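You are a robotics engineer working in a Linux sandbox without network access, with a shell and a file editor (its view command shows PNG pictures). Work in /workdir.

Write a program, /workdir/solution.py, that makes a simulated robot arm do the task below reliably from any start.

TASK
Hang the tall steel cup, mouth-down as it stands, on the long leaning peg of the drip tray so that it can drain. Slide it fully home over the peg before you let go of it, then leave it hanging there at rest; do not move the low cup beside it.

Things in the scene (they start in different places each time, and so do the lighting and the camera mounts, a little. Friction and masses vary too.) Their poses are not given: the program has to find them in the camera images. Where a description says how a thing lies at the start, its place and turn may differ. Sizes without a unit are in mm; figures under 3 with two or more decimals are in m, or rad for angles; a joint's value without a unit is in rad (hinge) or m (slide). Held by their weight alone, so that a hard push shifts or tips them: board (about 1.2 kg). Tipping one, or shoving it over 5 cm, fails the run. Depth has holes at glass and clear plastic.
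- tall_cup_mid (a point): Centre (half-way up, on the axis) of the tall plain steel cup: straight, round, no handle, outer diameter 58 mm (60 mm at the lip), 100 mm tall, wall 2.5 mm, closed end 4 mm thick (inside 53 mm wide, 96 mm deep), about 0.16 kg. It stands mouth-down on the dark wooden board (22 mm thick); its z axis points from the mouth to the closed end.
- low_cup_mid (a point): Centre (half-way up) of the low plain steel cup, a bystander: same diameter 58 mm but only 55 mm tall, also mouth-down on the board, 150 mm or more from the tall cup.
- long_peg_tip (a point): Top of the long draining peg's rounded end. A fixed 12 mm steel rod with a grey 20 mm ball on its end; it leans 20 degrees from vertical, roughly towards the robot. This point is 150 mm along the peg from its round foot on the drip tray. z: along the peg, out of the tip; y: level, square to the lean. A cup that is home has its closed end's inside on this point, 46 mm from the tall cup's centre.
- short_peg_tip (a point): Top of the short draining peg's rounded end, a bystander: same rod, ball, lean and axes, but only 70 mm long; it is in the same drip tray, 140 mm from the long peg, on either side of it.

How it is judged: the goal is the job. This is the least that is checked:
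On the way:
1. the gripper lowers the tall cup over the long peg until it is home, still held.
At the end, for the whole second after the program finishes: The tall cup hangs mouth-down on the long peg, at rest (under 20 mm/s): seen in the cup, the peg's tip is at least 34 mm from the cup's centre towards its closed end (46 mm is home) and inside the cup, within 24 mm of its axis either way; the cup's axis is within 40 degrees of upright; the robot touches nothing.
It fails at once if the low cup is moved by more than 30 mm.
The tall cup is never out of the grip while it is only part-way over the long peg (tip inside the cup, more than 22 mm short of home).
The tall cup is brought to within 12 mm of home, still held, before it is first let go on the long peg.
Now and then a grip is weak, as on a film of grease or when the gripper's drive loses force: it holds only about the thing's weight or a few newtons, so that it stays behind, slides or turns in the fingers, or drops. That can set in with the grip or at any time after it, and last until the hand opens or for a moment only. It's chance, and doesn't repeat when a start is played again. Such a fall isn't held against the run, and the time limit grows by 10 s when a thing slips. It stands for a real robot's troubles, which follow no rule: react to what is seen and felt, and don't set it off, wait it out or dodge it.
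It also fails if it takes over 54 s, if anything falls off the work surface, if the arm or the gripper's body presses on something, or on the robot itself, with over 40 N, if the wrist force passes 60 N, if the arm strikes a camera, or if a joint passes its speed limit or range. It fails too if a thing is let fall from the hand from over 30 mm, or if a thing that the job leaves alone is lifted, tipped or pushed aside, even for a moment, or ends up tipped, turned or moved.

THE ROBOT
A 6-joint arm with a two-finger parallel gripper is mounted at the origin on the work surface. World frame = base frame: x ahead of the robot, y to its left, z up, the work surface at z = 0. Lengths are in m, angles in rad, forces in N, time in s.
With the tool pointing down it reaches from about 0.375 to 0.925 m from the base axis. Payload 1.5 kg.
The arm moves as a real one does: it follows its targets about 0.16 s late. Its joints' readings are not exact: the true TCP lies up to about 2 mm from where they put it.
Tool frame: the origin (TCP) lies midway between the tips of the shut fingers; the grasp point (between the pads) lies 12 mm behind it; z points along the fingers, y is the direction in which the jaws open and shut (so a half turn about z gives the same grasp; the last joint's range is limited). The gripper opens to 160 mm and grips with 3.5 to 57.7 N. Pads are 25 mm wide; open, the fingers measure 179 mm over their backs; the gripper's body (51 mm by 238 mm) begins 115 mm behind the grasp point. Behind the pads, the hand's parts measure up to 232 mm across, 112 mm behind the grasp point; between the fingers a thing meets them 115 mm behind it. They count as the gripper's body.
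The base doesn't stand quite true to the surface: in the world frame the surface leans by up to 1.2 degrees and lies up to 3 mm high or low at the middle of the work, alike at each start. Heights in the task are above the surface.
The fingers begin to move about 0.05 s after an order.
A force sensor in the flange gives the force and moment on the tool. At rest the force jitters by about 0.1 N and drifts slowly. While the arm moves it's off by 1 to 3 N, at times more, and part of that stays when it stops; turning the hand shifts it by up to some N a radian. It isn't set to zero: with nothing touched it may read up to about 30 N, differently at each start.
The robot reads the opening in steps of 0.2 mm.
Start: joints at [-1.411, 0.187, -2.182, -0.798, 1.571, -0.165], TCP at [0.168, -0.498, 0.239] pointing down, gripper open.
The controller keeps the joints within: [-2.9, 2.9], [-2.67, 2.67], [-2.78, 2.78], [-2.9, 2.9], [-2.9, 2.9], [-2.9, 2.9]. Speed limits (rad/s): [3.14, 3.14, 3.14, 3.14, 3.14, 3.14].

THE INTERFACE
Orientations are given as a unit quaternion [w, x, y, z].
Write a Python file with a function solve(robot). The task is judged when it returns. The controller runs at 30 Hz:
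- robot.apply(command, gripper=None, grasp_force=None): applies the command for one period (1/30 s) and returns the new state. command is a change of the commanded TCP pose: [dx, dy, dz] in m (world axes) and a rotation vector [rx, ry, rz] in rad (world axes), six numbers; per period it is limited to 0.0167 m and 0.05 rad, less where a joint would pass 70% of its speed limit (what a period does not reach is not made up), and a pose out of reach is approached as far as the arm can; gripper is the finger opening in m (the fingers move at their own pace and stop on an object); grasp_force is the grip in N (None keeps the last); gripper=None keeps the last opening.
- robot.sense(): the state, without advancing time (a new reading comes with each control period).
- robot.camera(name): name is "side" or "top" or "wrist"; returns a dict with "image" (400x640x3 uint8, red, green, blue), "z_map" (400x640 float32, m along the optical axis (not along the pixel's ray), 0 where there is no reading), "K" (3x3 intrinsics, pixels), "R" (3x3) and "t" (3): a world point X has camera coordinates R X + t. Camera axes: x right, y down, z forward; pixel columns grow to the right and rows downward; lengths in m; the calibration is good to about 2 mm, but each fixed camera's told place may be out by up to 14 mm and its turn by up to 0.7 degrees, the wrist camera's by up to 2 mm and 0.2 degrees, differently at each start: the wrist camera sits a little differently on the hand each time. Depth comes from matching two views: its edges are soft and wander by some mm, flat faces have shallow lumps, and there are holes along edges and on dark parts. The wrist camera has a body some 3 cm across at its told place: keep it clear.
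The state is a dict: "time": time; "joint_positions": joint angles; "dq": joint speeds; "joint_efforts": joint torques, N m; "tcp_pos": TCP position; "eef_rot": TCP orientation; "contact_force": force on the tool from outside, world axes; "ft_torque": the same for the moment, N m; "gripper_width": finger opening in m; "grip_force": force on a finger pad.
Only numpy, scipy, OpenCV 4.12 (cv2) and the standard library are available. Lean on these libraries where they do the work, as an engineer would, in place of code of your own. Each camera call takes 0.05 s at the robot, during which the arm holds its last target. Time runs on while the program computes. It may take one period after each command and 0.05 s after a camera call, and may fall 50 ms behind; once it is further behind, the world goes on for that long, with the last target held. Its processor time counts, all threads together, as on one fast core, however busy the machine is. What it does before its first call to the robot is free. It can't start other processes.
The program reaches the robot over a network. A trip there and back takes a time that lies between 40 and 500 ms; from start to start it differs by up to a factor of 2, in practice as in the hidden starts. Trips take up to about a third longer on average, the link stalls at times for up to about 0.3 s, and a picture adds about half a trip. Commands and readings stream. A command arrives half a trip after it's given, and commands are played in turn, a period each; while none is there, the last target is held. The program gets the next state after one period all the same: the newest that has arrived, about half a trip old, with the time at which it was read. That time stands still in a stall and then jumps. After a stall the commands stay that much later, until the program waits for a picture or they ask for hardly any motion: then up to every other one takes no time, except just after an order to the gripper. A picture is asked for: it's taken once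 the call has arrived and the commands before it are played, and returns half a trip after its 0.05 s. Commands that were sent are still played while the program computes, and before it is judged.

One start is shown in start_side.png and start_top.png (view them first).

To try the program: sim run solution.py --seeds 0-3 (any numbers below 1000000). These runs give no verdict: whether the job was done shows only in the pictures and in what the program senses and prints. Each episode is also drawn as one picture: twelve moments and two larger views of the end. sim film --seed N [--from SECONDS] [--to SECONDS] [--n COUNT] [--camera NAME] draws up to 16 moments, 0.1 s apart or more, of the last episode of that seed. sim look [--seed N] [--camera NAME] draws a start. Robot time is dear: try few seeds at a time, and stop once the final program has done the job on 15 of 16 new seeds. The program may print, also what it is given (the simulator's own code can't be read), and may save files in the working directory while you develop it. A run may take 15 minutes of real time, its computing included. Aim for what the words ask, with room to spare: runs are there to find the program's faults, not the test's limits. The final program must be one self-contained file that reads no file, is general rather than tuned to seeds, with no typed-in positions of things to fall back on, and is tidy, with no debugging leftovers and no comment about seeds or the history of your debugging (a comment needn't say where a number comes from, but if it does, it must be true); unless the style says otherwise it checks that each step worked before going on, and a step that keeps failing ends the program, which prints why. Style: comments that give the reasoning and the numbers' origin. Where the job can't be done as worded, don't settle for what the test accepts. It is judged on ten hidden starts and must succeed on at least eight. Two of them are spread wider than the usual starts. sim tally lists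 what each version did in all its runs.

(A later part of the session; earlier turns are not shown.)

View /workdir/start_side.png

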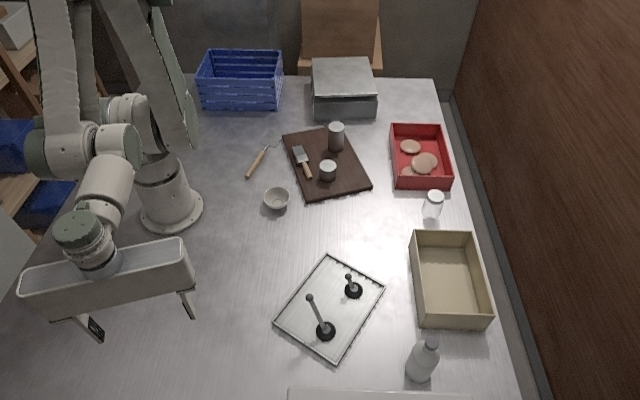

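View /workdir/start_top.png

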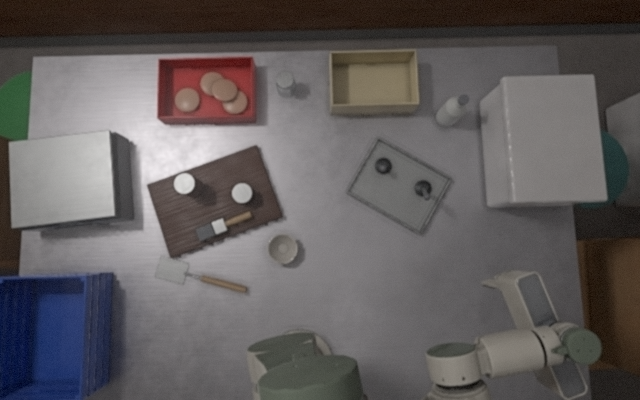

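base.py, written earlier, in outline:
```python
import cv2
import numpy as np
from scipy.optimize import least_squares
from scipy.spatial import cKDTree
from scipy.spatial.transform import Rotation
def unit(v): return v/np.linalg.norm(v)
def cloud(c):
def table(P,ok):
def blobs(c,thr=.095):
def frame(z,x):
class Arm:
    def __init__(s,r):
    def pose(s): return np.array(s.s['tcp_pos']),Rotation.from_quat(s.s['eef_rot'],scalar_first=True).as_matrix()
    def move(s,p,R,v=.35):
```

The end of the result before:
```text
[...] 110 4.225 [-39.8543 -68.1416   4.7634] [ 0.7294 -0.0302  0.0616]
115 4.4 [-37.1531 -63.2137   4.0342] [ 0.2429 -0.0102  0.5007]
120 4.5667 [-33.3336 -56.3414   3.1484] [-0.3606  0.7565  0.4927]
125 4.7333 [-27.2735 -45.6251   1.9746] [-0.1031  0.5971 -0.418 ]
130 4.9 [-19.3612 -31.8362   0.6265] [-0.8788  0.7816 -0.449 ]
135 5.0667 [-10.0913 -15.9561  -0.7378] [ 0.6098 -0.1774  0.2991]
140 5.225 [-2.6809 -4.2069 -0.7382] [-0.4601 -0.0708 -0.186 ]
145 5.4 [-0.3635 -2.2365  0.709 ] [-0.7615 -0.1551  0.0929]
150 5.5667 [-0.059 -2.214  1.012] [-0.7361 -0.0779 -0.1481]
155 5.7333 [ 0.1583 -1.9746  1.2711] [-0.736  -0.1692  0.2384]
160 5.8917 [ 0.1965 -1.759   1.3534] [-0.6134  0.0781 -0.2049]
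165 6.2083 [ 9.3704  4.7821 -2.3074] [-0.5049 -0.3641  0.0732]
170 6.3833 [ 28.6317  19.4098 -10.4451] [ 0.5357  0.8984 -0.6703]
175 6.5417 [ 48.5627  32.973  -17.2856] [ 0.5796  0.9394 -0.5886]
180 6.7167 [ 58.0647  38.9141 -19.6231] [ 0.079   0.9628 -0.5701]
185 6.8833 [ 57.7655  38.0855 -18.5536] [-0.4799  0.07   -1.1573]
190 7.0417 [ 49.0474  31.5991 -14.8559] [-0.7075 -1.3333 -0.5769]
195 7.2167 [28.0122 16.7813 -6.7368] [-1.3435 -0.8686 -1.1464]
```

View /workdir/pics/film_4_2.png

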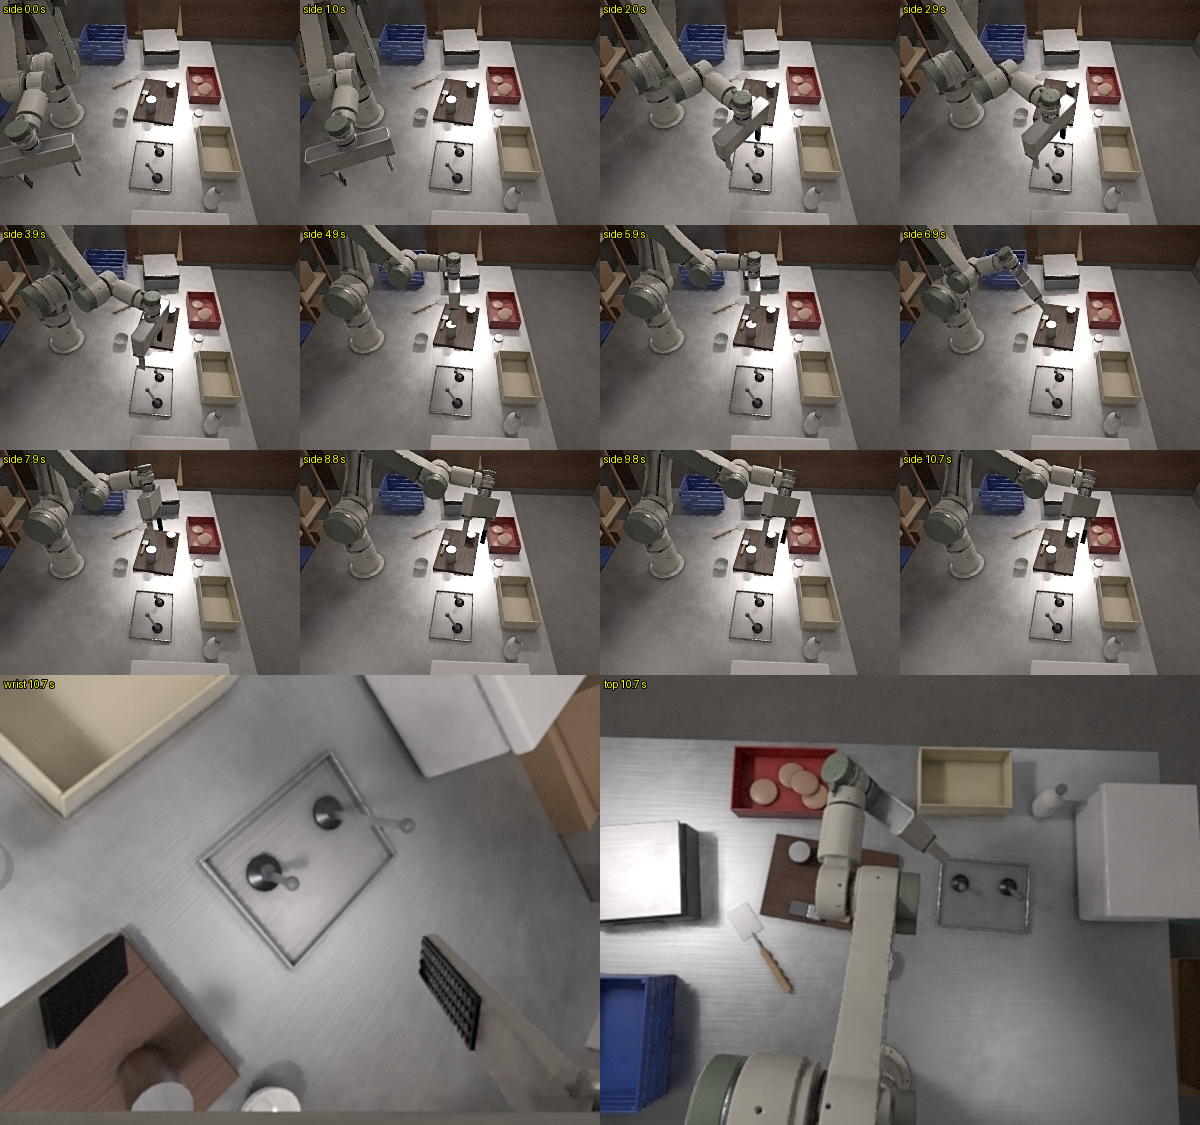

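```bash
cd /workdir; cat > t1.py <<'E'
from base import *
import pickle,glob,time
np.set_printoptions(precision=4,suppress=True,linewidth=150)
def pts(c):
    z=cv2.medianBlur(c['z_map'],3);k=np.ones((3,3),'u1')
    ok=(cv2.erode(z,k)>0)&(cv2.dilate(z,k)-cv2.erode(z,k)<6*z/c['K'][0,0])
    P=cloud(dict(c,z_map=z));return P,ok
ims=[]
for f in sorted(glob.glob('d/r*')):
  S,C=pickle.load(open(f,'rb'))
  c=C[2][1];P,ok=pts(c);w=table(P,ok);print('plane',w);Q=P[ok];H=Q[:,2]-Q[:,:2]@w[:2]-w[2]
  xy=C[2][2]['tcp_pos'][:2]
  k=(np.linalg.norm(Q[:,:2]-xy,axis=1)<.08)&(H>.035)&(H<.18);Q=Q[k];H=H[k]
  top=Q[H>H.max()-.01].mean(0);rod=Q[(H<H.max()-.03)].mean(0)
  def res(x):
    a=unit(np.r_[x[3:],1]);d=Q-x[:3];s=np.minimum(d@a,0)
    return np.minimum(np.linalg.norm(d,axis=1)-.01,np.linalg.norm(d-np.outer(s,a),axis=1)-.006)
  a=top-rod;r=least_squares(res,np.r_[top-[0,0,.007],a[:2]/a[2]],loss='soft_l1',f_scale=.001,x_scale=[.01]*3+[.1]*2)
  x=r.x;print(len(Q),x,'h',x[2]-w@[*x[:2],1],'lean',np.degrees(np.arctan(np.hypot(*x[3:]))),np.percentile(abs(r.fun),[50,90]))
  def plot(Q,o,ex,ey):
    im=np.zeros((500,400,3),'u1')
    for p in Q-o: cv2.circle(im,(int(200+p@ex*3500),int(60-p@ey*3500)),1,(255,255,255))
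    return im
  ex=unit(np.r_[x[3:],0]);im=plot(Q,x[:3],ex,UP);cv2.circle(im,(200,60),35,(0,0,255));ims.append(im)
  c=C[3][1];P,ok=pts(c);w=table(P,ok);print('plane',w);Q=P[ok];H=Q[:,2]-Q[:,:2]@w[:2]-w[2]
  xy=C[3][2]['tcp_pos'][:2]
  k=(np.linalg.norm(Q[:,:2]-xy,axis=1)<.07)&(H>.04)&(H<.18);Q=Q[k];H=H[k]
  T=Q[H>.118];o=T.mean(0);print(o,np.median(H[H>.118]),cv2.minEnclosingCircle(T[:,:2].astype('f4')*1000))
  im=plot(Q,o,unit(np.r_[xy,0]),UP);cv2.rectangle(im,(99,60),(301,410),(0,0,255));ims.append(im)
  P=cloud(C[3][1])[ok];s=C[3][2];L=(P-s['tcp_pos'])@Rotation.from_quat(s['eef_rot'],scalar_first=True).as_matrix()
  for z in np.arange(-.1,.01,.01):
    k=(abs(L[:,2]-z)<.003)&(L[:,1]>0)
    if k.sum():print(round(z,2),np.percentile(L[k,:2],[2,98],axis=0).T.ravel())
cv2.imwrite('m.png',np.hstack(ims))
E
python3 t1.py
```

View /workdir/m.png

```text
plane [0.003  0.0066 0.0004]
455 [ 0.4939 -0.3723  0.1346 -0.3577  0.0189] h 0.13519178341010749 lean 19.708292445861254 [0.0003 0.0006]
plane [0.0022 0.0038 0.0011]
[0.4984 0.0362 0.1236] 0.12129322791235965 ((497.5164489746094, 36.83371353149414), 28.326148986816406)
-0.1 [-0.0101  0.0109  0.0825  0.0897]
-0.09 [-0.0113  0.0107  0.0827  0.0889]
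-0.08 [-0.0097  0.011   0.0827  0.0884]
-0.07 [-0.0111  0.0105  0.0806  0.088 ]
-0.06 [-0.0096  0.0108  0.08    0.0882]
-0.05 [-0.01    0.011   0.0802  0.0886]
-0.04 [-0.0098  0.0105  0.0803  0.0871]
-0.03 [-0.0094  0.0107  0.08    0.0879]
-0.02 [-0.0099  0.011   0.0804  0.0848]
-0.01 [-0.0056  0.01    0.0804  0.0841]
plane [0.003  0.0083 0.0012]
427 [ 0.4274 -0.2148  0.1364 -0.3545 -0.0315] h 0.13571881222694576 lean 19.591200260108348 [0.0002 0.0005]
plane [ 0.0039  0.01   -0.0001]
[0.6597 0.1542 0.1253] 0.12134547209824967 ((658.5289916992188, 153.3057861328125), 28.25987434387207)
-0.1 [-0.008   0.0126  0.0827  0.0892]
-0.09 [-0.008   0.0123  0.0827  0.0891]
-0.08 [-0.0094  0.0125  0.0828  0.0887]
-0.07 [-0.0095  0.0121  0.0805  0.0882]
-0.06 [-0.0079  0.0122  0.0804  0.0878]
-0.05 [-0.0082  0.0124  0.0803  0.0882]
-0.04 [-0.0084  0.0121  0.0803  0.0867]
-0.03 [-0.0044  0.0119  0.0802  0.0863]
-0.02 [-0.0076  0.0117  0.0798  0.0866]
-0.01 [-0.008   0.0116  0.0802  0.0856]
```

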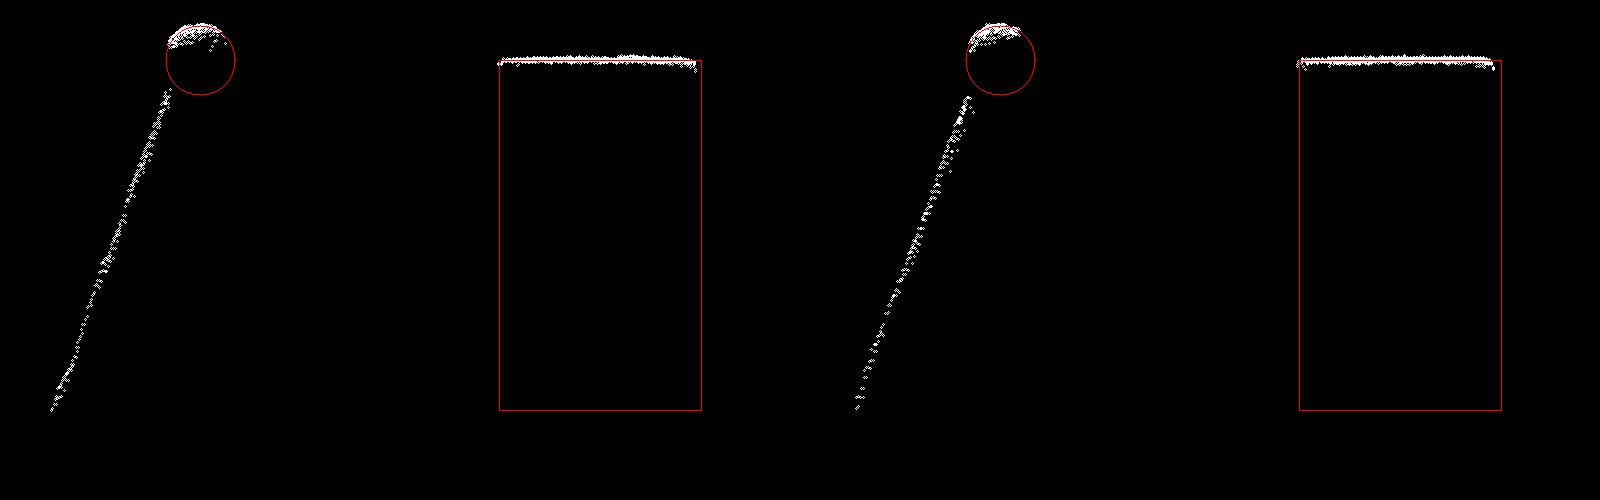

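```bash
cd /workdir; cat > solution.py <<'E'
"""Hang the tall steel cup, mouth-down, on the long leaning peg.

The fixed cameras (good to a few cm) only say where to look; every pose that is acted on is
fitted to the wrist camera's depth.  The cup is measured again in the hand after each move, so
a slip is seen and allowed for.  It is let go only when it is home on the peg.
"""
from collections import namedtuple

import cv2
import numpy as np
from scipy.optimize import least_squares
from scipy.spatial.transform import Rotation

cv2.setNumThreads(1)  # processor time is charged for all threads together

DT = 1 / 30
UP = np.array([0.0, 0.0, 1.0])

# Sizes from the task description.
CUP_RADIUS, CUP_LENGTH, CUP_END = 0.029, 0.100, 0.004
BOARD = 0.022
BALL_RADIUS, ROD_RADIUS = 0.010, 0.006
PEG_LEAN = np.radians(20)
PEG_HEIGHT = 0.150 * np.cos(PEG_LEAN)  # of the tip above the peg's foot
PAD_BEHIND_TCP = 0.012
HOME_DEPTH = CUP_END + BALL_RADIUS     # ball's centre below the outer end face of a cup at home

# A cup hanging on the ball swings until its rim meets the rod, 86 mm lower down, at
# 20 - atan(20.3 / 86) = 7 degrees from upright.  Held at 12 degrees, the rim clears the rod by
# 8 mm all the way down and only 5 degrees of swing are left when the hand opens.
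HANG_TILT = np.radians(12)
# The centre of mass, worked out from the sizes, is 42 mm from the closed end.  Gripped there,
# the cup's weight does not turn it in the fingers, and it can slide 50 mm before it is lost.
GRASP_DEPTH = 0.042
# Nearly ten times the cup's weight, yet the cup slides in the pads before a push reaches 60 N.
GRIP = 15.0
OPEN, WIDE = 0.090, 0.160  # 16 mm a side around the cup; fingers out of the camera's way
ENTRY_GAP = CUP_LENGTH - CUP_END + 0.035  # distance from home with the mouth 35 mm above the tip
VIEW_HEIGHT = 0.25         # TCP height for looking and travelling; the tallest clutter seen is 0.2
BUMP_FORCE = 8.0           # well above the 1 to 3 N error of the sensor on a moving arm
TOUCH_FORCE = 3.0          # while creeping, against a zero taken just before

# Link lengths, fitted to the robot's own joint and TCP readings.
SHOULDER_Z, SIDE_OFFSET, UPPER_ARM, FOREARM, WRIST, HAND = (
    0.3396, 0.0863, 0.4205, 0.3339, 0.2065, 0.2752)
FLANGE_TO_TOOL = np.array([[0.0, -1, 0], [0, 0, -1], [1, 0, 0]])
JOINT_LIMITS = np.array([2.9, 2.67, 2.78, 2.9, 2.9, 2.9])

# The hand as boxes (centre, half sizes) in the tool frame, mirrored in y: a finger at OPEN, the
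# body, and the wrist camera at its told place.
HAND_BOXES = np.array([[[0, OPEN / 2 + 0.005, -0.064], [0.0125, 0.005, 0.064]],
                       [[0, 0, -0.21], [0.026, 0.119, 0.086]],
                       [[0.083, 0.015, -0.20], [0.02, 0.02, 0.02]]])

Pose = namedtuple("Pose", "p R")
Cup = namedtuple("Cup", "top axis")   # centre of the closed end's outer face; mouth -> closed end
Peg = namedtuple("Peg", "ball lean")  # centre of the ball; level unit vector it leans along


class Failure(Exception):
    """A step cannot be done: the program ends and says why."""


class Retry(Exception):
    """The cup is not where it should be: find it and pick it up afresh."""


# ------------------------------------------------------------------------------------ geometry

def unit(v):
    return v / np.linalg.norm(v)


def angle(a, b):
    return np.arccos(np.clip(a @ b, -1, 1))


def turn(rotvec):
    return Rotation.from_rotvec(rotvec).as_matrix()


def rotvec_between(R0, R1):
    return Rotation.from_matrix(R1 @ R0.T).as_rotvec()


def align(a, b):
    """The smallest rotation that takes direction a to direction b."""
    return Rotation.align_vectors([b], [a])[0].as_matrix()


def tool_frame(z, x):
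    """Orientation with the fingers along z and the camera's side as near to x as can be."""
    y = unit(np.cross(z, x))
    return np.column_stack([np.cross(y, z), y, z])


def shifted(pose, offset):
    return Pose(pose.p + offset, pose.R)


def backed_off(pose, distance):
    return shifted(pose, -distance * pose.R[:, 2])


def at_height(pose, z):
    return shifted(pose, (z - pose.p[2]) * UP)


def in_tool(cup, pose):
    return Cup((cup.top - pose.p) @ pose.R, cup.axis @ pose.R)


def in_world(held, pose):
    return Cup(pose.p + pose.R @ held.top, pose.R @ held.axis)


def cup_centre(cup):
    return cup.top - CUP_LENGTH / 2 * cup.axis


def cup_coordinates(cup, points):
    """Depth below the closed end and distance from the axis."""
    d = points - cup.top
    depth = -d @ cup.axis
    return depth, np.linalg.norm(d + depth[..., None] * cup.axis, axis=-1)


def cup_distance(cup, points):
    """Signed distance to the cup taken as a solid cylinder."""
    depth, radius = cup_coordinates(cup, points)
    along, across = abs(depth - CUP_LENGTH / 2) - CUP_LENGTH / 2, radius - CUP_RADIUS
    return (np.hypot(np.maximum(along, 0), np.maximum(across, 0))
            + np.minimum(np.maximum(along, across), 0))


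def short_of_home(cup, peg):
    """How far the cup has yet to go down the peg; infinite if the ball is not in line with it."""
    depth, radius = cup_coordinates(cup, peg.ball)
    return depth - HOME_DEPTH if radius < CUP_RADIUS - 0.007 and depth > 0 else np.inf


# ---------------------------------------------------------------------------------- kinematics

def forward(q):
    base = turn(q[0] * UP)
    pitches = np.cumsum([q[1], -q[2], q[3]])
    links = np.array([UPPER_ARM, FOREARM, WRIST])
    wrist = [links @ np.sin(pitches), SIDE_OFFSET, SHOULDER_Z + links @ np.cos(pitches)]
    R = base @ Rotation.from_euler("YZY", [pitches[2], q[4], -q[5]]).as_matrix() @ FLANGE_TO_TOOL
    return Pose(base @ wrist + HAND * R[:, 2], R)


def inverse(pose):
    """Joint angles on the elbow-up branch the arm starts on; None if out of reach."""
    wrist = pose.p - HAND * pose.R[:, 2]
    radius = np.hypot(*wrist[:2])
    if radius < 2 * SIDE_OFFSET:
        return None
    q1 = np.arctan2(wrist[1], wrist[0]) - np.arcsin(SIDE_OFFSET / radius)
    pitch, q5, roll = Rotation.from_matrix(
        turn(-q1 * UP) @ pose.R @ FLANGE_TO_TOOL.T).as_euler("YZY")
    x = np.sqrt(radius ** 2 - SIDE_OFFSET ** 2) - WRIST * np.sin(pitch)
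    z = wrist[2] - SHOULDER_Z - WRIST * np.cos(pitch)
    cos_elbow = (x * x + z * z - UPPER_ARM ** 2 - FOREARM ** 2) / (2 * UPPER_ARM * FOREARM)
    if abs(cos_elbow) > 1:
        return None
    bend = np.arccos(cos_elbow)
    q2 = np.arctan2(x, z) - np.arctan2(FOREARM * np.sin(bend), UPPER_ARM + FOREARM * cos_elbow)
    return np.array([q1, q2, -bend, pitch - q2 - bend, q5, -roll])


def posture_cost(*poses):
    """Infinite if a pose is unusable; otherwise it grows with a folded elbow or twisted wrist."""
    cost = 0.0
    for pose in poses:
        q = inverse(pose)
        if q is None or np.any(abs(q) > JOINT_LIMITS - 0.1):
            return np.inf
        forearm_end = SHOULDER_Z + UPPER_ARM * np.cos(q[1]) + FOREARM * np.cos(q[1] - q[2])
        # Keep away from the elbow's and wrist's singular poses, keep the hand off the forearm,
        # and keep the forearm above the clutter.
        if q[2] > -0.4 or np.sin(q[4]) < 0.4 or abs(q[3]) > 1.9 or forearm_end < VIEW_HEIGHT:
            return np.inf
        cost = max(cost, 8 * max(0, -q[2] - 2.4) + 0.15 * abs(q[5]))
    return cost


# ---------------------------------------------------------------------------------- perception

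class View:
    """One depth picture as world points, with their heights above the work surface."""

    def __init__(self, shot, surface=None):
        self.K, self.R, self.t = shot["K"], shot["R"], shot["t"]
        self.depth = z = cv2.medianBlur(shot["z_map"], 3)
        v, u = np.indices(z.shape, dtype=np.float32)
        rays = np.dstack([(u - self.K[0, 2]) / self.K[0, 0], (v - self.K[1, 2]) / self.K[1, 1],
                          np.ones_like(z)])
        self.points = (rays * z[..., None] - self.t) @ self.R
        # Soft edges leave points hanging in the air: `solid` drops slopes steeper than about
        # 70 degrees (6 pixel widths of depth over 2 pixels), which also cuts things apart.
        near, far = cv2.erode(z, None), cv2.dilate(z, None)
        self.solid = (near > 0) & (far - near < 6 * z / self.K[0, 0])
        self.surface = self.fit_surface() if surface is None else surface
        self.height = self.height_of(self.points)

    def fit_surface(self):
        """Plane z = a x + b y + c through the bare table, by trimming ever more tightly."""
        points = self.points[::6, ::6][self.depth[::6, ::6] > 0]
        points = points[(abs(points[:, 2]) < 0.06) & (np.hypot(*points[:, :2].T) < 1.0)]
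        if len(points) < 100:
            raise Failure("the work surface is not in view")
        A = np.column_stack([points[:, :2], np.ones(len(points))])
        plane = np.array([0, 0, np.percentile(points[:, 2], 35)])
        for tolerance in (0.015, 0.010, 0.007, 0.005, 0.005):
            keep = abs(A @ plane - points[:, 2]) < tolerance
            plane = np.linalg.lstsq(A[keep], points[keep, 2], rcond=None)[0]
        return plane

    def height_of(self, points):
        return points[..., 2] - points[..., :2] @ self.surface[:2] - self.surface[2]

    def distance_from(self, place):
        return np.hypot(self.points[..., 0] - place[0], self.points[..., 1] - place[1])

    def depth_beyond(self, points):
        """How far behind each point the camera saw something (infinite at a hole)."""
        local = points @ self.R.T + self.t
        pixels = local @ self.K.T
        u, v = np.rint(pixels[:, :2] / pixels[:, 2:]).astype(int).T
        seen = self.depth[v.clip(0, self.depth.shape[0] - 1), u.clip(0, self.depth.shape[1] - 1)]
        return np.where(seen > 0, seen - local[:, 2], np.inf)


def regions(mask, min_pixels):
    """Connected regions of a mask, the largest first."""
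    _, labels, stats, _ = cv2.connectedComponentsWithStats(mask.astype(np.uint8))
    areas = stats[1:, cv2.CC_STAT_AREA]
    return [labels == i + 1 for i in np.argsort(-areas) if areas[i] >= min_pixels]


def thinned(points, count):
    return points[::max(1, len(points) // count)]


def survey(view):
    """Likely tops of the tall cup and the long peg in a fixed camera, as (misfit, x, y, height).

    Both stand clear above 0.095 m, which the low cup and short peg do not.  They differ from
    the clutter in height, in the width of their top, and in what lies around them.
    """
    seen = view.depth > 0
    around, around_height = view.points[::2, ::2, :2], view.height[::2, ::2]
    cups, pegs = [], []
    for region in regions(seen & (view.height > 0.095) & (view.distance_from((0, 0)) < 1.0), 3):
        height = np.percentile(view.height[region], 90)
        top = view.points[region & (view.height > height - 0.015)][:, :2]
        centre = np.median(top, axis=0)
        radius = np.percentile(np.linalg.norm(top - centre, axis=1), 90)
        if height > 0.17 or radius > 0.045:
            continue
        distance = np.linalg.norm(around - centre, axis=-1)
        ring = around_height[seen[::2, ::2] & (distance > 0.045) & (distance < 0.07)]
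        if len(ring) < 10:
            continue
        floor, neighbours = np.percentile(ring, [60, 85])
        crowding = max(0, neighbours - 0.04)
        cups.append((abs(height - BOARD - CUP_LENGTH) + abs(radius - 0.9 * CUP_RADIUS)
                     + abs(floor - BOARD) / 2 + crowding, *centre, height))
        pegs.append((abs(height - PEG_HEIGHT) + 2 * max(0, radius - BALL_RADIUS)
                     + abs(floor) / 2 + crowding, *centre, height))
    return cups, pegs


def best_places(candidates):
    """The distinct places among the candidates that fit to 40 mm in all, the best first."""
    places = []
    for misfit, *place in sorted(candidates):
        if misfit < 0.04 and all(np.hypot(*np.subtract(place, p)[:2]) > 0.05 for p in places):
            places.append(np.array(place))
    return places[:3]


def fit_peg(view, place):
    """Fit a ball on a rod near `place`; None unless it has the long peg's height and lean."""
    mask = (view.solid & (view.distance_from(place) < 0.09)
            & (view.height > 0.04) & (view.height < PEG_HEIGHT + 0.025))
    high = regions(mask & (view.height > PEG_HEIGHT - 0.012), 20)
    if not high:
        return None
    ball = min((view.points[r].mean(axis=0) for r in high),
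               key=lambda c: np.hypot(*(c - place)[:2])) - 0.008 * UP
    points = view.points[mask & (view.distance_from(ball) < 0.05)]
    rod = points[points[:, 2] < ball[2] - 0.02]
    if len(rod) < 30:
        return None

    def residuals(x):
        axis, d = unit(np.append(x[3:], 1)), points - x[:3]
        to_rod = np.linalg.norm(d - np.outer(np.minimum(d @ axis, 0), axis), axis=1)
        return np.minimum(np.linalg.norm(d, axis=1) - BALL_RADIUS, to_rod - ROD_RADIUS)

    rise = ball - np.median(rod, axis=0)
    fit = least_squares(residuals, np.append(ball, rise[:2] / rise[2]), loss="soft_l1",
                        f_scale=0.001, x_scale=[0.01] * 3 + [0.1] * 2, max_nfev=30)
    lean = np.arctan(np.hypot(*fit.x[3:]))
    if np.median(abs(fit.fun)) > 0.0015 or abs(lean - PEG_LEAN) > np.radians(6):
        return None
    return Peg(fit.x[:3], unit(np.append(fit.x[3:], 0)))


def fit_cup(points, guesses):
    """Fit the cup's cylinder, trying the guesses in turn; None unless it explains the points."""
    if len(points) < 300:
        return None
    points = thinned(points, 600)
    best, best_share = None, 0.7
    for guess in guesses:
        sideways = align(UP, guess.axis)[:, :2]

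        def varied(x):
            return Cup(guess.top + x[:3], unit(guess.axis + sideways @ x[3:]))

        # The faint pull towards the guess holds any direction that the points leave free.
        fit = least_squares(lambda x: np.append(cup_distance(varied(x), points), 0.01 * x[:3]),
                            np.zeros(5), loss="soft_l1", f_scale=0.001,
                            x_scale=[0.01] * 3 + [0.2] * 2, max_nfev=25)
        share = np.mean(abs(fit.fun) < 0.0015)
        if share > best_share:
            best, best_share = varied(fit.x), share
        if best_share > 0.95:
            break
    return best


def fit_free_cup(view, place):
    """The standing, hanging or lying cup whose highest part is near (x, y, height).

    A lying cup looks the same either way round from above: its axis may point either way.
    """
    mask = (view.solid & (view.distance_from(place) < 0.10)
            & (view.height > max(place[2] - 0.04, 0.03)) & (view.height < place[2] + 0.025))
    parts = [view.points[r] for r in regions(mask, 300)]
    for points in sorted(parts, key=lambda part: np.hypot(*(part.mean(axis=0) - place)[:2]))[:2]:
        middle = points.mean(axis=0)
        if np.hypot(*(middle - place)[:2]) > 0.06:
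            break
        longest, _, normal = np.linalg.svd(points - middle, full_matrices=False)[2]
        normal = normal * np.sign(normal[2])
        guesses = [Cup(middle, normal),
                   Cup(middle - 0.8 * CUP_RADIUS * normal + CUP_LENGTH / 2 * longest, longest)]
        if np.ptp(points @ longest) > 0.085:  # only a lying cup shows that much length
            guesses.reverse()
        cup = fit_cup(points, guesses)
        # The closed end of a tall cup on its mouth is 0.1 m up at least; the low cup's is not.
        if cup and (is_lying(cup) or (cup.axis[2] > 0 and view.height_of(cup.top) > 0.095)):
            return cup
    return None


def is_lying(cup):
    return abs(cup.axis[2]) < np.cos(np.radians(45))


# ------------------------------------------------------------------------------------ planning

def clearance(pose, obstacles):
    """Least distance from the hand to the obstacle points."""
    local = (obstacles - pose.p) @ pose.R
    local[:, 1] = abs(local[:, 1])
    outside = np.maximum(abs(local[:, None] - HAND_BOXES[:, 0]) - HAND_BOXES[:, 1], 0)
    return np.sqrt((outside ** 2).sum(axis=-1).min(initial=1.0))


def clearance_cost(pose, obstacles, needed):
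    room = clearance(pose, obstacles)
    return np.inf if room < needed else 60 * max(0, needed + 0.02 - room)


def near(points, place, radius):
    return points[np.hypot(*(points - place)[:, :2].T) < radius]


def hang_axis(peg):
    return np.cos(HANG_TILT) * UP + np.sin(HANG_TILT) * peg.lean


def hang_pose(peg, held, R, gap):
    """The pose nearest to orientation R that puts the held cup `gap` short of home."""
    axis = hang_axis(peg)
    R = align(R @ held.axis, axis) @ R
    return Pose(peg.ball + (HOME_DEPTH + gap) * axis - R @ held.top, R)


def plan_hang(peg, held, obstacles):
    """The cup is round, so its spin on the peg is free: (cost, orientation) of the best one."""
    obstacles = near(obstacles, peg.ball, 0.35)
    level = tool_frame(-UP, peg.ball)
    first = hang_pose(peg, held, level, 0).R
    best = (np.inf, first)
    for spin in np.radians(np.arange(-180, 180, 15)):
        home = hang_pose(peg, held, turn(spin * hang_axis(peg)) @ first, 0)
        cost = posture_cost(home, shifted(home, ENTRY_GAP * hang_axis(peg)),
                            backed_off(home, 0.12)) + 0.5 * angle(home.R[:, 2], -UP)
        if cost < best[0]:
            cost += clearance_cost(home, obstacles, 0.015)
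        if cost < best[0]:
            best = (cost, home.R)
    return best


def plan_grasp(cup, peg, obstacles, scenery):
    """The best grasp across the cup's diameter that also leaves a way to hang it.

    The fingers may be pitched against the cup's axis.  A small pitch keeps the elbow from
    folding up at a near peg; a large one takes a lying cup so that it can be turned mouth-down.
    """
    obstacles = near(obstacles, cup.top, 0.3)
    point = cup.top - GRASP_DEPTH * cup.axis
    if is_lying(cup):
        jaws = [s * unit(np.cross(UP, cup.axis)) for s in (1, -1)]
        pitches = [s * p for p in (50, 60, 70, 80, 90) for s in (1, -1)]
    else:
        first = unit(np.cross(point, cup.axis))
        jaws = [turn(s * cup.axis) @ first for s in np.radians(np.arange(-180, 180, 20))]
        pitches = [0, -12, -24, 12]
    best_cost, best = np.inf, None
    for pitch in np.radians(pitches):
        hang_cost = None
        for jaw in jaws:
            z = turn(pitch * jaw) @ -cup.axis
            tilt = angle(z, -UP)
            if tilt > np.radians(46):
                continue
            grasp = Pose(point + PAD_BEHIND_TCP * z, tool_frame(z, np.cross(jaw, z)))
            if hang_cost is None:
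                hang_cost = plan_hang(peg, in_tool(cup, grasp), scenery)[0]
            cost = hang_cost + 0.3 * tilt + posture_cost(
                grasp, backed_off(grasp, 0.10), at_height(grasp, VIEW_HEIGHT))
            if cost < best_cost:
                cost += clearance_cost(grasp, obstacles, 0.003)
            if cost < best_cost:
                best_cost, best = cost, grasp
    if best is None:
        raise Failure("no clear grasp in reach from which the cup can be hung")
    return best


# -------------------------------------------------------------------------------------- motion

class Arm:
    """Streams smooth moves, keeps count of the commanded pose and watches the grip."""

    def __init__(self, robot):
        self.robot = robot
        self.state = robot.sense()
        self.target = self.pose
        self.holding = False

    @property
    def pose(self):
        R = Rotation.from_quat(self.state["eef_rot"], scalar_first=True).as_matrix()
        return Pose(np.array(self.state["tcp_pos"]), R)

    @property
    def force(self):
        return np.array(self.state["contact_force"])

    def step(self, pose=None, **grip):
        pose = pose or self.target
        command = np.append(pose.p - self.target.p, rotvec_between(self.target.R, pose.R))
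        self.state = self.robot.apply(command, **grip)
        self.target = pose
        if self.holding and self.state["gripper_width"] < 2 * CUP_RADIUS - 0.012:
            self.holding = False
            raise Retry("the cup slipped out of the fingers")

    def wait(self, seconds):
        for _ in range(round(seconds / DT)):
            self.step()

    def force_at_rest(self):
        readings = []
        for _ in range(5):
            self.step()
            readings.append(self.force)
        return np.mean(readings, axis=0)

    def settle(self, stop=None):
        """Wait for the readings to catch up: lag, a long trip and a stall come to about 1.2 s."""
        for tick in range(75):
            self.step()
            if stop and stop():
                return False
            pose = self.pose
            arrived = (np.linalg.norm(pose.p - self.target.p) < 0.002
                       and np.linalg.norm(rotvec_between(pose.R, self.target.R)) < 0.01)
            if np.abs(self.state["dq"]).max() < 0.02 and (arrived or tick * DT > 1.2):
                break
        return True

    def follow(self, path, duration, stop=None):
        """Run along path(0..1) with a cosine speed profile; False if stop() cut it short."""
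        ticks = int(np.ceil(duration / DT))
        for share in 0.5 - 0.5 * np.cos(np.pi * np.arange(1, ticks + 1) / ticks):
            self.step(path(share))
            if stop and stop():
                return False
        return True

    def line(self, goal, speed, stop=None, settle=True):
        """Straight move at the given peak speed.

        When stop() fires, the commands are ahead of the arm by the lag and the network trip,
        so they are taken back at once to where the arm was when it was felt.
        """
        start = self.target
        move, spin = goal.p - start.p, rotvec_between(start.R, goal.R)
        duration = max(np.pi / 2 * max(np.linalg.norm(move) / speed, np.linalg.norm(spin) / 0.8),
                       0.15)
        done = self.follow(lambda s: Pose(start.p + s * move, turn(s * spin) @ start.R),
                           duration, stop) and (not settle or self.settle(stop))
        if not done:
            self.line(self.pose, 0.2)
        return done

    def guarded_line(self, goal, speed):
        zero = self.force_at_rest()
        return self.line(goal, speed, lambda: np.linalg.norm(self.force - zero) > BUMP_FORCE)

    def travel(self, goal, speed=0.35):
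        """Long move.  Blending joints keeps them in range; the height is blended on its own."""
        start = self.target
        q0, q1 = inverse(start), inverse(goal)
        if q0 is None or q1 is None:
            raise Failure("a place to go to is out of reach")

        def path(s):
            return at_height(forward(q0 + s * (q1 - q0)), (1 - s) * start.p[2] + s * goal.p[2])

        # Peaks of 1.2 rad/s for the hand and 1.5 rad/s for a joint stay under the controller's
        # limits (1.5 and 2.2 rad/s), beyond which it would drop part of a command.
        samples = [path(s) for s in np.linspace(0, 1, 9)]
        pace = max(max(np.linalg.norm(b.p - a.p) / speed,
                       np.linalg.norm(rotvec_between(a.R, b.R)) / 1.2)
                   for a, b in zip(samples, samples[1:])) * 8
        self.follow(path, max(np.pi / 2 * max(pace, abs(q1 - q0).max() / 1.5), 0.4))
        self.settle()
        self.target = self.pose  # at rest in free air: clears any error in the count
        if np.linalg.norm(self.target.p - goal.p) > 0.02:
            raise Failure("the arm did not get to where it was sent")

    def open(self, width):
        self.holding = False
        for _ in range(75):
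            self.step(gripper=width)
            if abs(self.state["gripper_width"] - width) < 0.004:
                return
        raise Failure("the gripper does not open")

    def close(self):
        """Shut until the width has stopped changing in fresh readings; return that width."""
        widths = {}
        for _ in range(90):
            self.step(gripper=0.0, grasp_force=GRIP)
            widths[self.state["time"]] = self.state["gripper_width"]
            recent = list(widths.values())[-6:]
            if len(recent) == 6 and recent[-1] < OPEN - 0.01 and np.ptp(recent) < 0.0005:
                break
        return self.state["gripper_width"]


# ------------------------------------------------------------------------------------- the job

class Job:
    def __init__(self, robot):
        self.robot = robot
        self.arm = Arm(robot)
        self.park = self.arm.pose  # from here the arm hides nothing from the top camera
        self.overview = None       # the top camera's first picture, with the tall cup taken out
        self.top_error = None      # what to add to the top camera's x, y
        self.surface = None        # the table's plane in the wrist camera
        self.scenery = None        # points of everything that stands on the table
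        self.peg = None
        self.last_seen = None      # the cup, in the world
        self.held = None           # the cup, in the tool frame

    def say(self, text):
        print(f"{self.arm.state['time']:5.1f} s  {text}")

    def wrist_view(self):
        view = View(self.robot.camera("wrist"), self.surface)
        self.arm.step()
        return view

    def rise(self):
        if self.arm.target.p[2] < VIEW_HEIGHT - 0.03:
            self.arm.line(at_height(self.arm.target, VIEW_HEIGHT), 0.25, settle=False)

    def look_down_at(self, place):
        """Picture from above, with the place between the wide-open fingers."""
        outward = unit(np.append(place[:2], 0))
        radius = np.clip(np.hypot(*place[:2]), 0.42, 0.82)  # well inside the arm's reach
        self.arm.step(gripper=WIDE)
        self.rise()
        self.arm.travel(Pose(radius * outward + VIEW_HEIGHT * UP, tool_frame(-UP, outward)))
        return self.wrist_view()

    # ---- finding things

    def find_peg_and_cup(self):
        self.overview = top = View(self.robot.camera("top"))
        top_cups, top_pegs = survey(top)
        side_cups, side_pegs = survey(View(self.robot.camera("side")))
        for place in best_places(top_pegs + side_pegs):
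            view = self.look_down_at(place)
            self.peg = fit_peg(view, place) or fit_peg(self.wrist_view(), place)
            if self.peg:
                self.surface = view.surface
                break
        else:
            raise Failure("the long peg was not found")
        for place in best_places(top_cups + side_cups):
            view = self.look_down_at(place)
            cup = fit_free_cup(view, place)
            if cup and not is_lying(cup):
                break
        else:
            raise Failure("the tall cup was not found")

        # The cup is seen by both cameras, which ties the top one to the wrist camera.
        errors = [cup.top[:2] - c[1:3] for c in top_cups if np.hypot(*(cup.top[:2] - c[1:3])) < 0.05]
        self.top_error = min(errors, key=np.linalg.norm, default=np.zeros(2))
        top.height[top.distance_from(cup.top[:2] - self.top_error) < 0.05] = BOARD
        standing = top.solid & (top.height > 0.035) & (top.height < VIEW_HEIGHT - 0.03)
        scenery = np.column_stack([top.points[standing][:, :2] + self.top_error,
                                   top.height[standing]])[::3]
        self.scenery = scenery[np.hypot(*(scenery - self.peg.ball)[:, :2].T) > 0.04]
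        return cup, view

    def search_from_above(self):
        """Places where the top camera shows something that was not there at the start."""
        self.rise()
        self.arm.travel(self.park)
        view = View(self.robot.camera("top"), self.overview.surface)
        new = (view.solid & (self.overview.depth > 0) & (view.height < PEG_HEIGHT + 0.04)
               & (view.height > np.maximum(self.overview.height, 0) + 0.02))
        # A cup's end covers about 250 pixels.
        return [np.append(np.median(view.points[r][:, :2], axis=0) + self.top_error,
                          np.percentile(view.height[r], 90)) for r in regions(new, 80)[:2]]

    def watch_until_still(self, place):
        """The cup near a place once two pictures agree, as a dropped one may be rolling."""
        view = self.look_down_at(place)
        cup = fit_free_cup(view, place)
        for _ in range(8):
            if cup is None:
                break
            before = cup_centre(cup)
            self.arm.wait(0.2)
            place = np.append(before[:2], place[2])
            view = self.wrist_view()
            cup = fit_free_cup(view, place)
            if cup and np.linalg.norm(cup_centre(cup) - before) < 0.002:
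                return cup, view
        return None, view

    def find_closed_end(self, cup):
        """Look at one end of a lying cup from a slant: depth stops at it or passes into it."""
        options = []
        for end in (cup, Cup(cup.top - CUP_LENGTH * cup.axis, -cup.axis)):
            outward = unit(end.axis * [1, 1, 0])
            for camera_side, slant in ((1, 25), (-1, 40)):
                z = -np.cos(np.radians(slant)) * UP - np.sin(np.radians(slant)) * outward
                pose = Pose(end.top + (0.20 - end.top[2]) / z[2] * z,
                            tool_frame(z, camera_side * outward))
                cost = posture_cost(pose) + clearance_cost(pose, self.scenery, 0.02)
                options.append((cost + 0.2 * (camera_side < 0), end, pose))
        for cost, end, pose in sorted(options, key=lambda option: option[0])[:3]:
            if cost == np.inf:
                break
            self.arm.travel(pose)
            grid = np.mgrid[-3:4, -3:4].reshape(2, -1).T * 0.004  # well inside the 53 mm mouth
            beyond = self.wrist_view().depth_beyond(end.top + grid @ align(UP, end.axis)[:, :2].T)
            if np.mean(abs(beyond) < 0.007) > 0.5:
                return end
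            if np.mean(beyond > 0.007) > 0.5:
                return Cup(end.top - CUP_LENGTH * end.axis, -end.axis)
        raise Failure("neither end of the fallen cup can be seen")

    def find_cup_again(self):
        """First where it was last seen or on the peg below that, then all over the table."""
        place = np.append(self.last_seen.top[:2], BOARD + CUP_LENGTH)
        if short_of_home(self.last_seen, self.peg) < np.inf:
            place = np.append(self.peg.ball[:2], PEG_HEIGHT)
        cup, view = self.watch_until_still(place)
        for _ in range(2):
            for place in [] if cup else self.search_from_above():
                cup, view = self.watch_until_still(place)
                if cup:
                    break
        if cup is None:
            raise Failure("the cup is not to be found lying or mouth-down anywhere")
        return (self.find_closed_end(cup) if is_lying(cup) else cup), view

    def measure_in_hand(self):
        """Refit the cup between the fingers; returns it in the world, or None if not made out."""
        view, pose = self.wrist_view(), self.arm.pose
        local = (view.points[::2, ::2][view.solid[::2, ::2]] - pose.p) @ pose.R
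        local = local[abs(local[:, 1]) < CUP_RADIUS - 0.004]  # leaves out the fingers
        # The cup can only have slid along itself or turned about the jaw axis.
        pad = np.array([0, 0, -PAD_BEHIND_TCP])
        guesses = [Cup(self.held.top - slide * self.held.axis, self.held.axis)
                   for slide in (0, 0.025)]
        guesses += [Cup(pad + turn([0, a, 0]) @ (self.held.top - pad),
                        turn([0, a, 0]) @ self.held.axis) for a in (-0.5, 0.5)]
        for guess in guesses:
            points = local[cup_distance(guess, local) < 0.012]
            points = points[view.height_of(pose.p + points @ pose.R.T) > 0.045]
            held = fit_cup(points, [guess])
            if held:
                self.held, self.last_seen = held, in_world(held, pose)
                return self.last_seen
        return None

    # ---- handling the cup

    def pick(self, cup, view):
        """Grip the cup, lift it a little and see that it came along."""
        self.last_seen = cup
        around = view.points[::3, ::3][(view.solid & (view.height < 0.2))[::3, ::3]]
        around = near(around[cup_distance(cup, around) > 0.008], cup_centre(cup), 0.13)
        grasp = plan_grasp(cup, self.peg, np.vstack([thinned(around, 3000), self.scenery]),
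                           self.scenery)
        arm = self.arm
        arm.step(gripper=OPEN)
        arm.travel(backed_off(grasp, 0.10 if cup.top[2] > 0.09 else 0.16))
        arm.open(OPEN)
        if not arm.guarded_line(grasp, 0.12):
            raise Retry("the hand met something on the way to the cup")
        width = arm.close()
        if abs(width - 2 * CUP_RADIUS) > 0.005:
            raise Retry(f"the fingers closed to {width * 1000:.0f} mm, which is not the cup")
        arm.holding = True
        self.held = gripped = in_tool(cup, arm.pose)

        # 20 mm is enough to see, and less than the 30 mm a thing may fall.
        way = UP if is_lying(cup) else cup.axis
        arm.line(shifted(grasp, 0.02 * way), 0.06)
        lifted = self.measure_in_hand()
        slide = np.linalg.norm((self.held.top - gripped.top)[[0, 2]])
        if lifted is None or slide > 0.008:
            risen = (lifted.top - cup.top) @ way if lifted else 0.02
            arm.guarded_line(shifted(arm.target, -np.clip(risen, 0, 0.02) * way), 0.04)
            raise Retry("the cup did not come up with the hand")
        self.say(f"cup lifted: {width * 1000:.1f} mm between the pads, slid {slide * 1000:.1f} mm")

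    def carry(self):
        """Straight up, clear of the low cup, then across to above the peg."""
        cost, R = plan_hang(self.peg, self.held, self.scenery)
        if cost == np.inf:
            raise Failure("the peg cannot be reached with this grasp")
        entry = hang_pose(self.peg, self.held, R, ENTRY_GAP)
        self.arm.line(at_height(self.arm.target, entry.p[2]), 0.2, settle=False)
        self.arm.travel(entry, 0.3)
        self.measure_in_hand()

    def move_to_gap(self, gap, speed):
        """Slide the cup along the peg to `gap` short of home, allowing for any slip."""
        for _ in range(3):
            goal = hang_pose(self.peg, self.held, self.arm.target.R, gap)
            if posture_cost(goal) == np.inf:
                raise Failure("the cup has turned in the hand so that the peg is out of reach")
            free = self.arm.guarded_line(goal, speed)
            cup = self.measure_in_hand()
            if free and (cup is None or abs(short_of_home(cup, self.peg) - gap) < 0.006):
                return
            if cup and abs(short_of_home(cup, self.peg)) < 0.004:
                return  # it has slid ahead of the hand and is home already
            self.say("the cup shifted or was stopped on its way down the peg")
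        raise Failure("the cup does not slide down the peg")

    def seat(self):
        """Creep until the closed end is felt on the ball, and confirm it with the camera."""
        arm, axis = self.arm, hang_axis(self.peg)
        for _ in range(3):
            # Camera and arm errors add up to about 4 mm: start 6 mm short, search to 6 mm past.
            self.move_to_gap(0.006, 0.05)
            gap = short_of_home(in_world(self.held, arm.pose), self.peg)
            zero = arm.force_at_rest()
            touched = not arm.line(shifted(arm.target, -(min(gap, 0.012) + 0.006) * axis), 0.012,
                                   lambda: (arm.force - zero) @ axis > TOUCH_FORCE)
            cup = self.measure_in_hand()
            gap = short_of_home(cup or in_world(self.held, arm.pose), self.peg)
            # A weak grip gives way before the touch is felt; then the picture alone must show it.
            if abs(gap) < 0.005 and (touched or cup):
                self.say(f"home ({'felt' if touched else 'pushed up in the fingers'}), "
                         f"{gap * 1000:.1f} mm from where the camera puts it")
                return
        raise Failure("the cup does not come to rest on the peg's end")

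    def let_go(self):
        self.arm.open(OPEN)
        self.arm.line(backed_off(self.arm.target, 0.12), 0.2)

    def check_hanging(self):
        """The cup must be home and in the same pose in two pictures in a row."""
        place = np.append(self.peg.ball[:2], PEG_HEIGHT)
        cup, _ = self.watch_until_still(place)
        if cup is None or abs(short_of_home(cup, self.peg)) > 0.008 or cup.axis[2] < np.cos(0.6):
            raise Retry("the cup is not hanging still on the peg")
        self.say(f"hanging still, {np.degrees(angle(cup.axis, UP)):.0f} degrees from upright, "
                 f"{short_of_home(cup, self.peg) * 1000:.1f} mm from home, ball "
                 f"{cup_coordinates(cup, self.peg.ball)[1] * 1000:.0f} mm off its axis")

    def hang(self, cup, view):
        # A cup that fell onto the peg was not slid home: it is drawn half-way up and seated.
        on_peg = short_of_home(cup, self.peg) < CUP_LENGTH - HOME_DEPTH
        self.pick(cup, view)
        if not on_peg:
            self.carry()
            self.move_to_gap(ENTRY_GAP - 0.02, 0.08)
        self.move_to_gap(0.045, 0.09)
        self.seat()
        self.let_go()
        self.check_hanging()

    def run(self):
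        cup, view = self.find_peg_and_cup()
        for tries_left in (3, 2, 1, 0):
            try:
                return self.hang(cup, view)
            except Retry as trouble:
                self.say(str(trouble))
            if self.arm.target.p[2] < VIEW_HEIGHT - 0.03 or self.arm.holding:
                self.let_go()
            if tries_left:
                cup, view = self.find_cup_again()
        raise Failure("four tries did not get the cup onto the peg")


def solve(robot):
    job = Job(robot)
    try:
        job.run()
    except Failure as reason:
        job.say(f"giving up: {reason}")
E
cat > mk.sh <<'E'
# dev build: solution + recorder (+ optional fault injection file)
cat solution.py rec.py $1 > dev.py
cat >> dev.py <<'X'
_solve=solve
def solve(robot):
    r=Rec(robot)
    try: _solve(r)
    finally: r.save()
X
E
cat > t2.py <<'E'
from solution import *
import pickle,glob,time
np.set_printoptions(precision=4,suppress=True,linewidth=150)
for f in sorted(glob.glob('d/r*'))[:2]:
  S,C=pickle.load(open(f,'rb'))
  s=S[-1][2];q=s['joint_positions'];P=forward(q);print(P.p-s['tcp_pos'],inverse(P)-q)
  t=time.time();top=View(C[0][1]);print(time.time()-t);a,b=survey(top);c,d=survey(View(C[1][1]));print(time.time()-t)
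  print(np.array(sorted(a+c))[:4],np.array(sorted(b+d))[:4],sep='\n')
  t=time.time();v=View(C[2][1]);peg=fit_peg(v,best_places(b+d)[0]);print(peg,time.time()-t)
  t=time.time();v=View(C[3][1],v.surface);cup=fit_free_cup(v,best_places(a+c)[0]);print(cup,time.time()-t)
  t=time.time();e=np.zeros((0,3));g=plan_grasp(cup,peg,e,e);print(g,inverse(g),time.time()-t)
  h=in_tool(cup,g);c,R=plan_hang(peg,h,e);print(h,c,inverse(hang_pose(peg,h,R,0)))
E
OMP_NUM_THREADS=1 python3 t2.py
```

```text
[-0.     -0.      0.0001] [-0. -0. -0.  0.  0.  0.]
0.03567337989807129
0.10004544258117676
[[ 0.0011  0.5103  0.0387  0.1223]
 [ 0.0043  0.5144  0.0376  0.1235]
 [ 0.0412  0.2868  0.7715  0.1262]
 [ 0.0424  0.5058 -0.3674  0.1386]]
[[ 0.0043  0.5103 -0.3653  0.1425]
 [ 0.0049  0.5058 -0.3674  0.1386]
 [ 0.0328  0.7948 -0.4739  0.1663]
 [ 0.0342  0.7914 -0.4757  0.1648]]
Peg(ball=array([ 0.4939, -0.3723,  0.1346]), lean=array([-0.9984,  0.0569,  0.    ])) 0.02324843406677246
Cup(top=array([0.4963, 0.0381, 0.1237]), axis=array([-0.0014, -0.0031,  1.    ])) 0.030035018920898438
Pose(p=array([0.4939, 0.039 , 0.0699]), R=array([[ 0.9426, -0.2683, -0.199 ],
       [-0.2618, -0.9633,  0.0588],
       [-0.2074, -0.0033, -0.9782]])) [-0.1163  0.5648 -2.2247 -1.0126  1.6061  0.1513] 0.05128812789916992
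Cup(top=array([-0.0087,  0.    , -0.0531]), axis=array([-0.2079,  0.    , -0.9781])) 0.08886508824817145 [-0.8468  0.6611 -1.973  -1.0002  1.7282  0.0274]
[-0.     -0.      0.0001] [ 0.  0.  0. -0. -0.  0.]
0.012093544006347656
0.06351947784423828
[[ 0.0028  0.6588  0.1449  0.1205]
 [ 0.0053  0.6685  0.1465  0.1209]
 [ 0.0452  0.4358 -0.2187  0.1395]
 [ 0.0484  0.4311 -0.2235  0.1435]]
[[ 0.0042  0.4358 -0.2187  0.1395]
 [ 0.0054  0.4311 -0.2235  0.1435]
 [ 0.0323  0.7242 -0.4858  0.1666]
 [ 0.0345  0.7289 -0.48    0.1675]]
Peg(ball=array([ 0.4274, -0.2148,  0.1364]), lean=array([-0.9964, -0.085 ,  0.    ])) 0.022660493850708008
Cup(top=array([0.6582, 0.1515, 0.1253]), axis=array([-0.0016, -0.0173,  0.9998])) 0.016518831253051758
Pose(p=array([0.6558, 0.1519, 0.0716]), R=array([[ 0.9529,  0.2273, -0.2009],
       [ 0.2259, -0.9737, -0.0303],
       [-0.2025, -0.0165, -0.9792]])) [ 0.1029  0.7972 -1.622  -0.644   1.5613 -0.1271] 0.046332359313964844
Cup(top=array([-0.0087, -0.    , -0.0531]), axis=array([-0.2079, -0.    , -0.9781])) 0.17747222131551887 [-0.6925  0.5061 -2.4105 -1.2912  1.6673 -0.2522]
```

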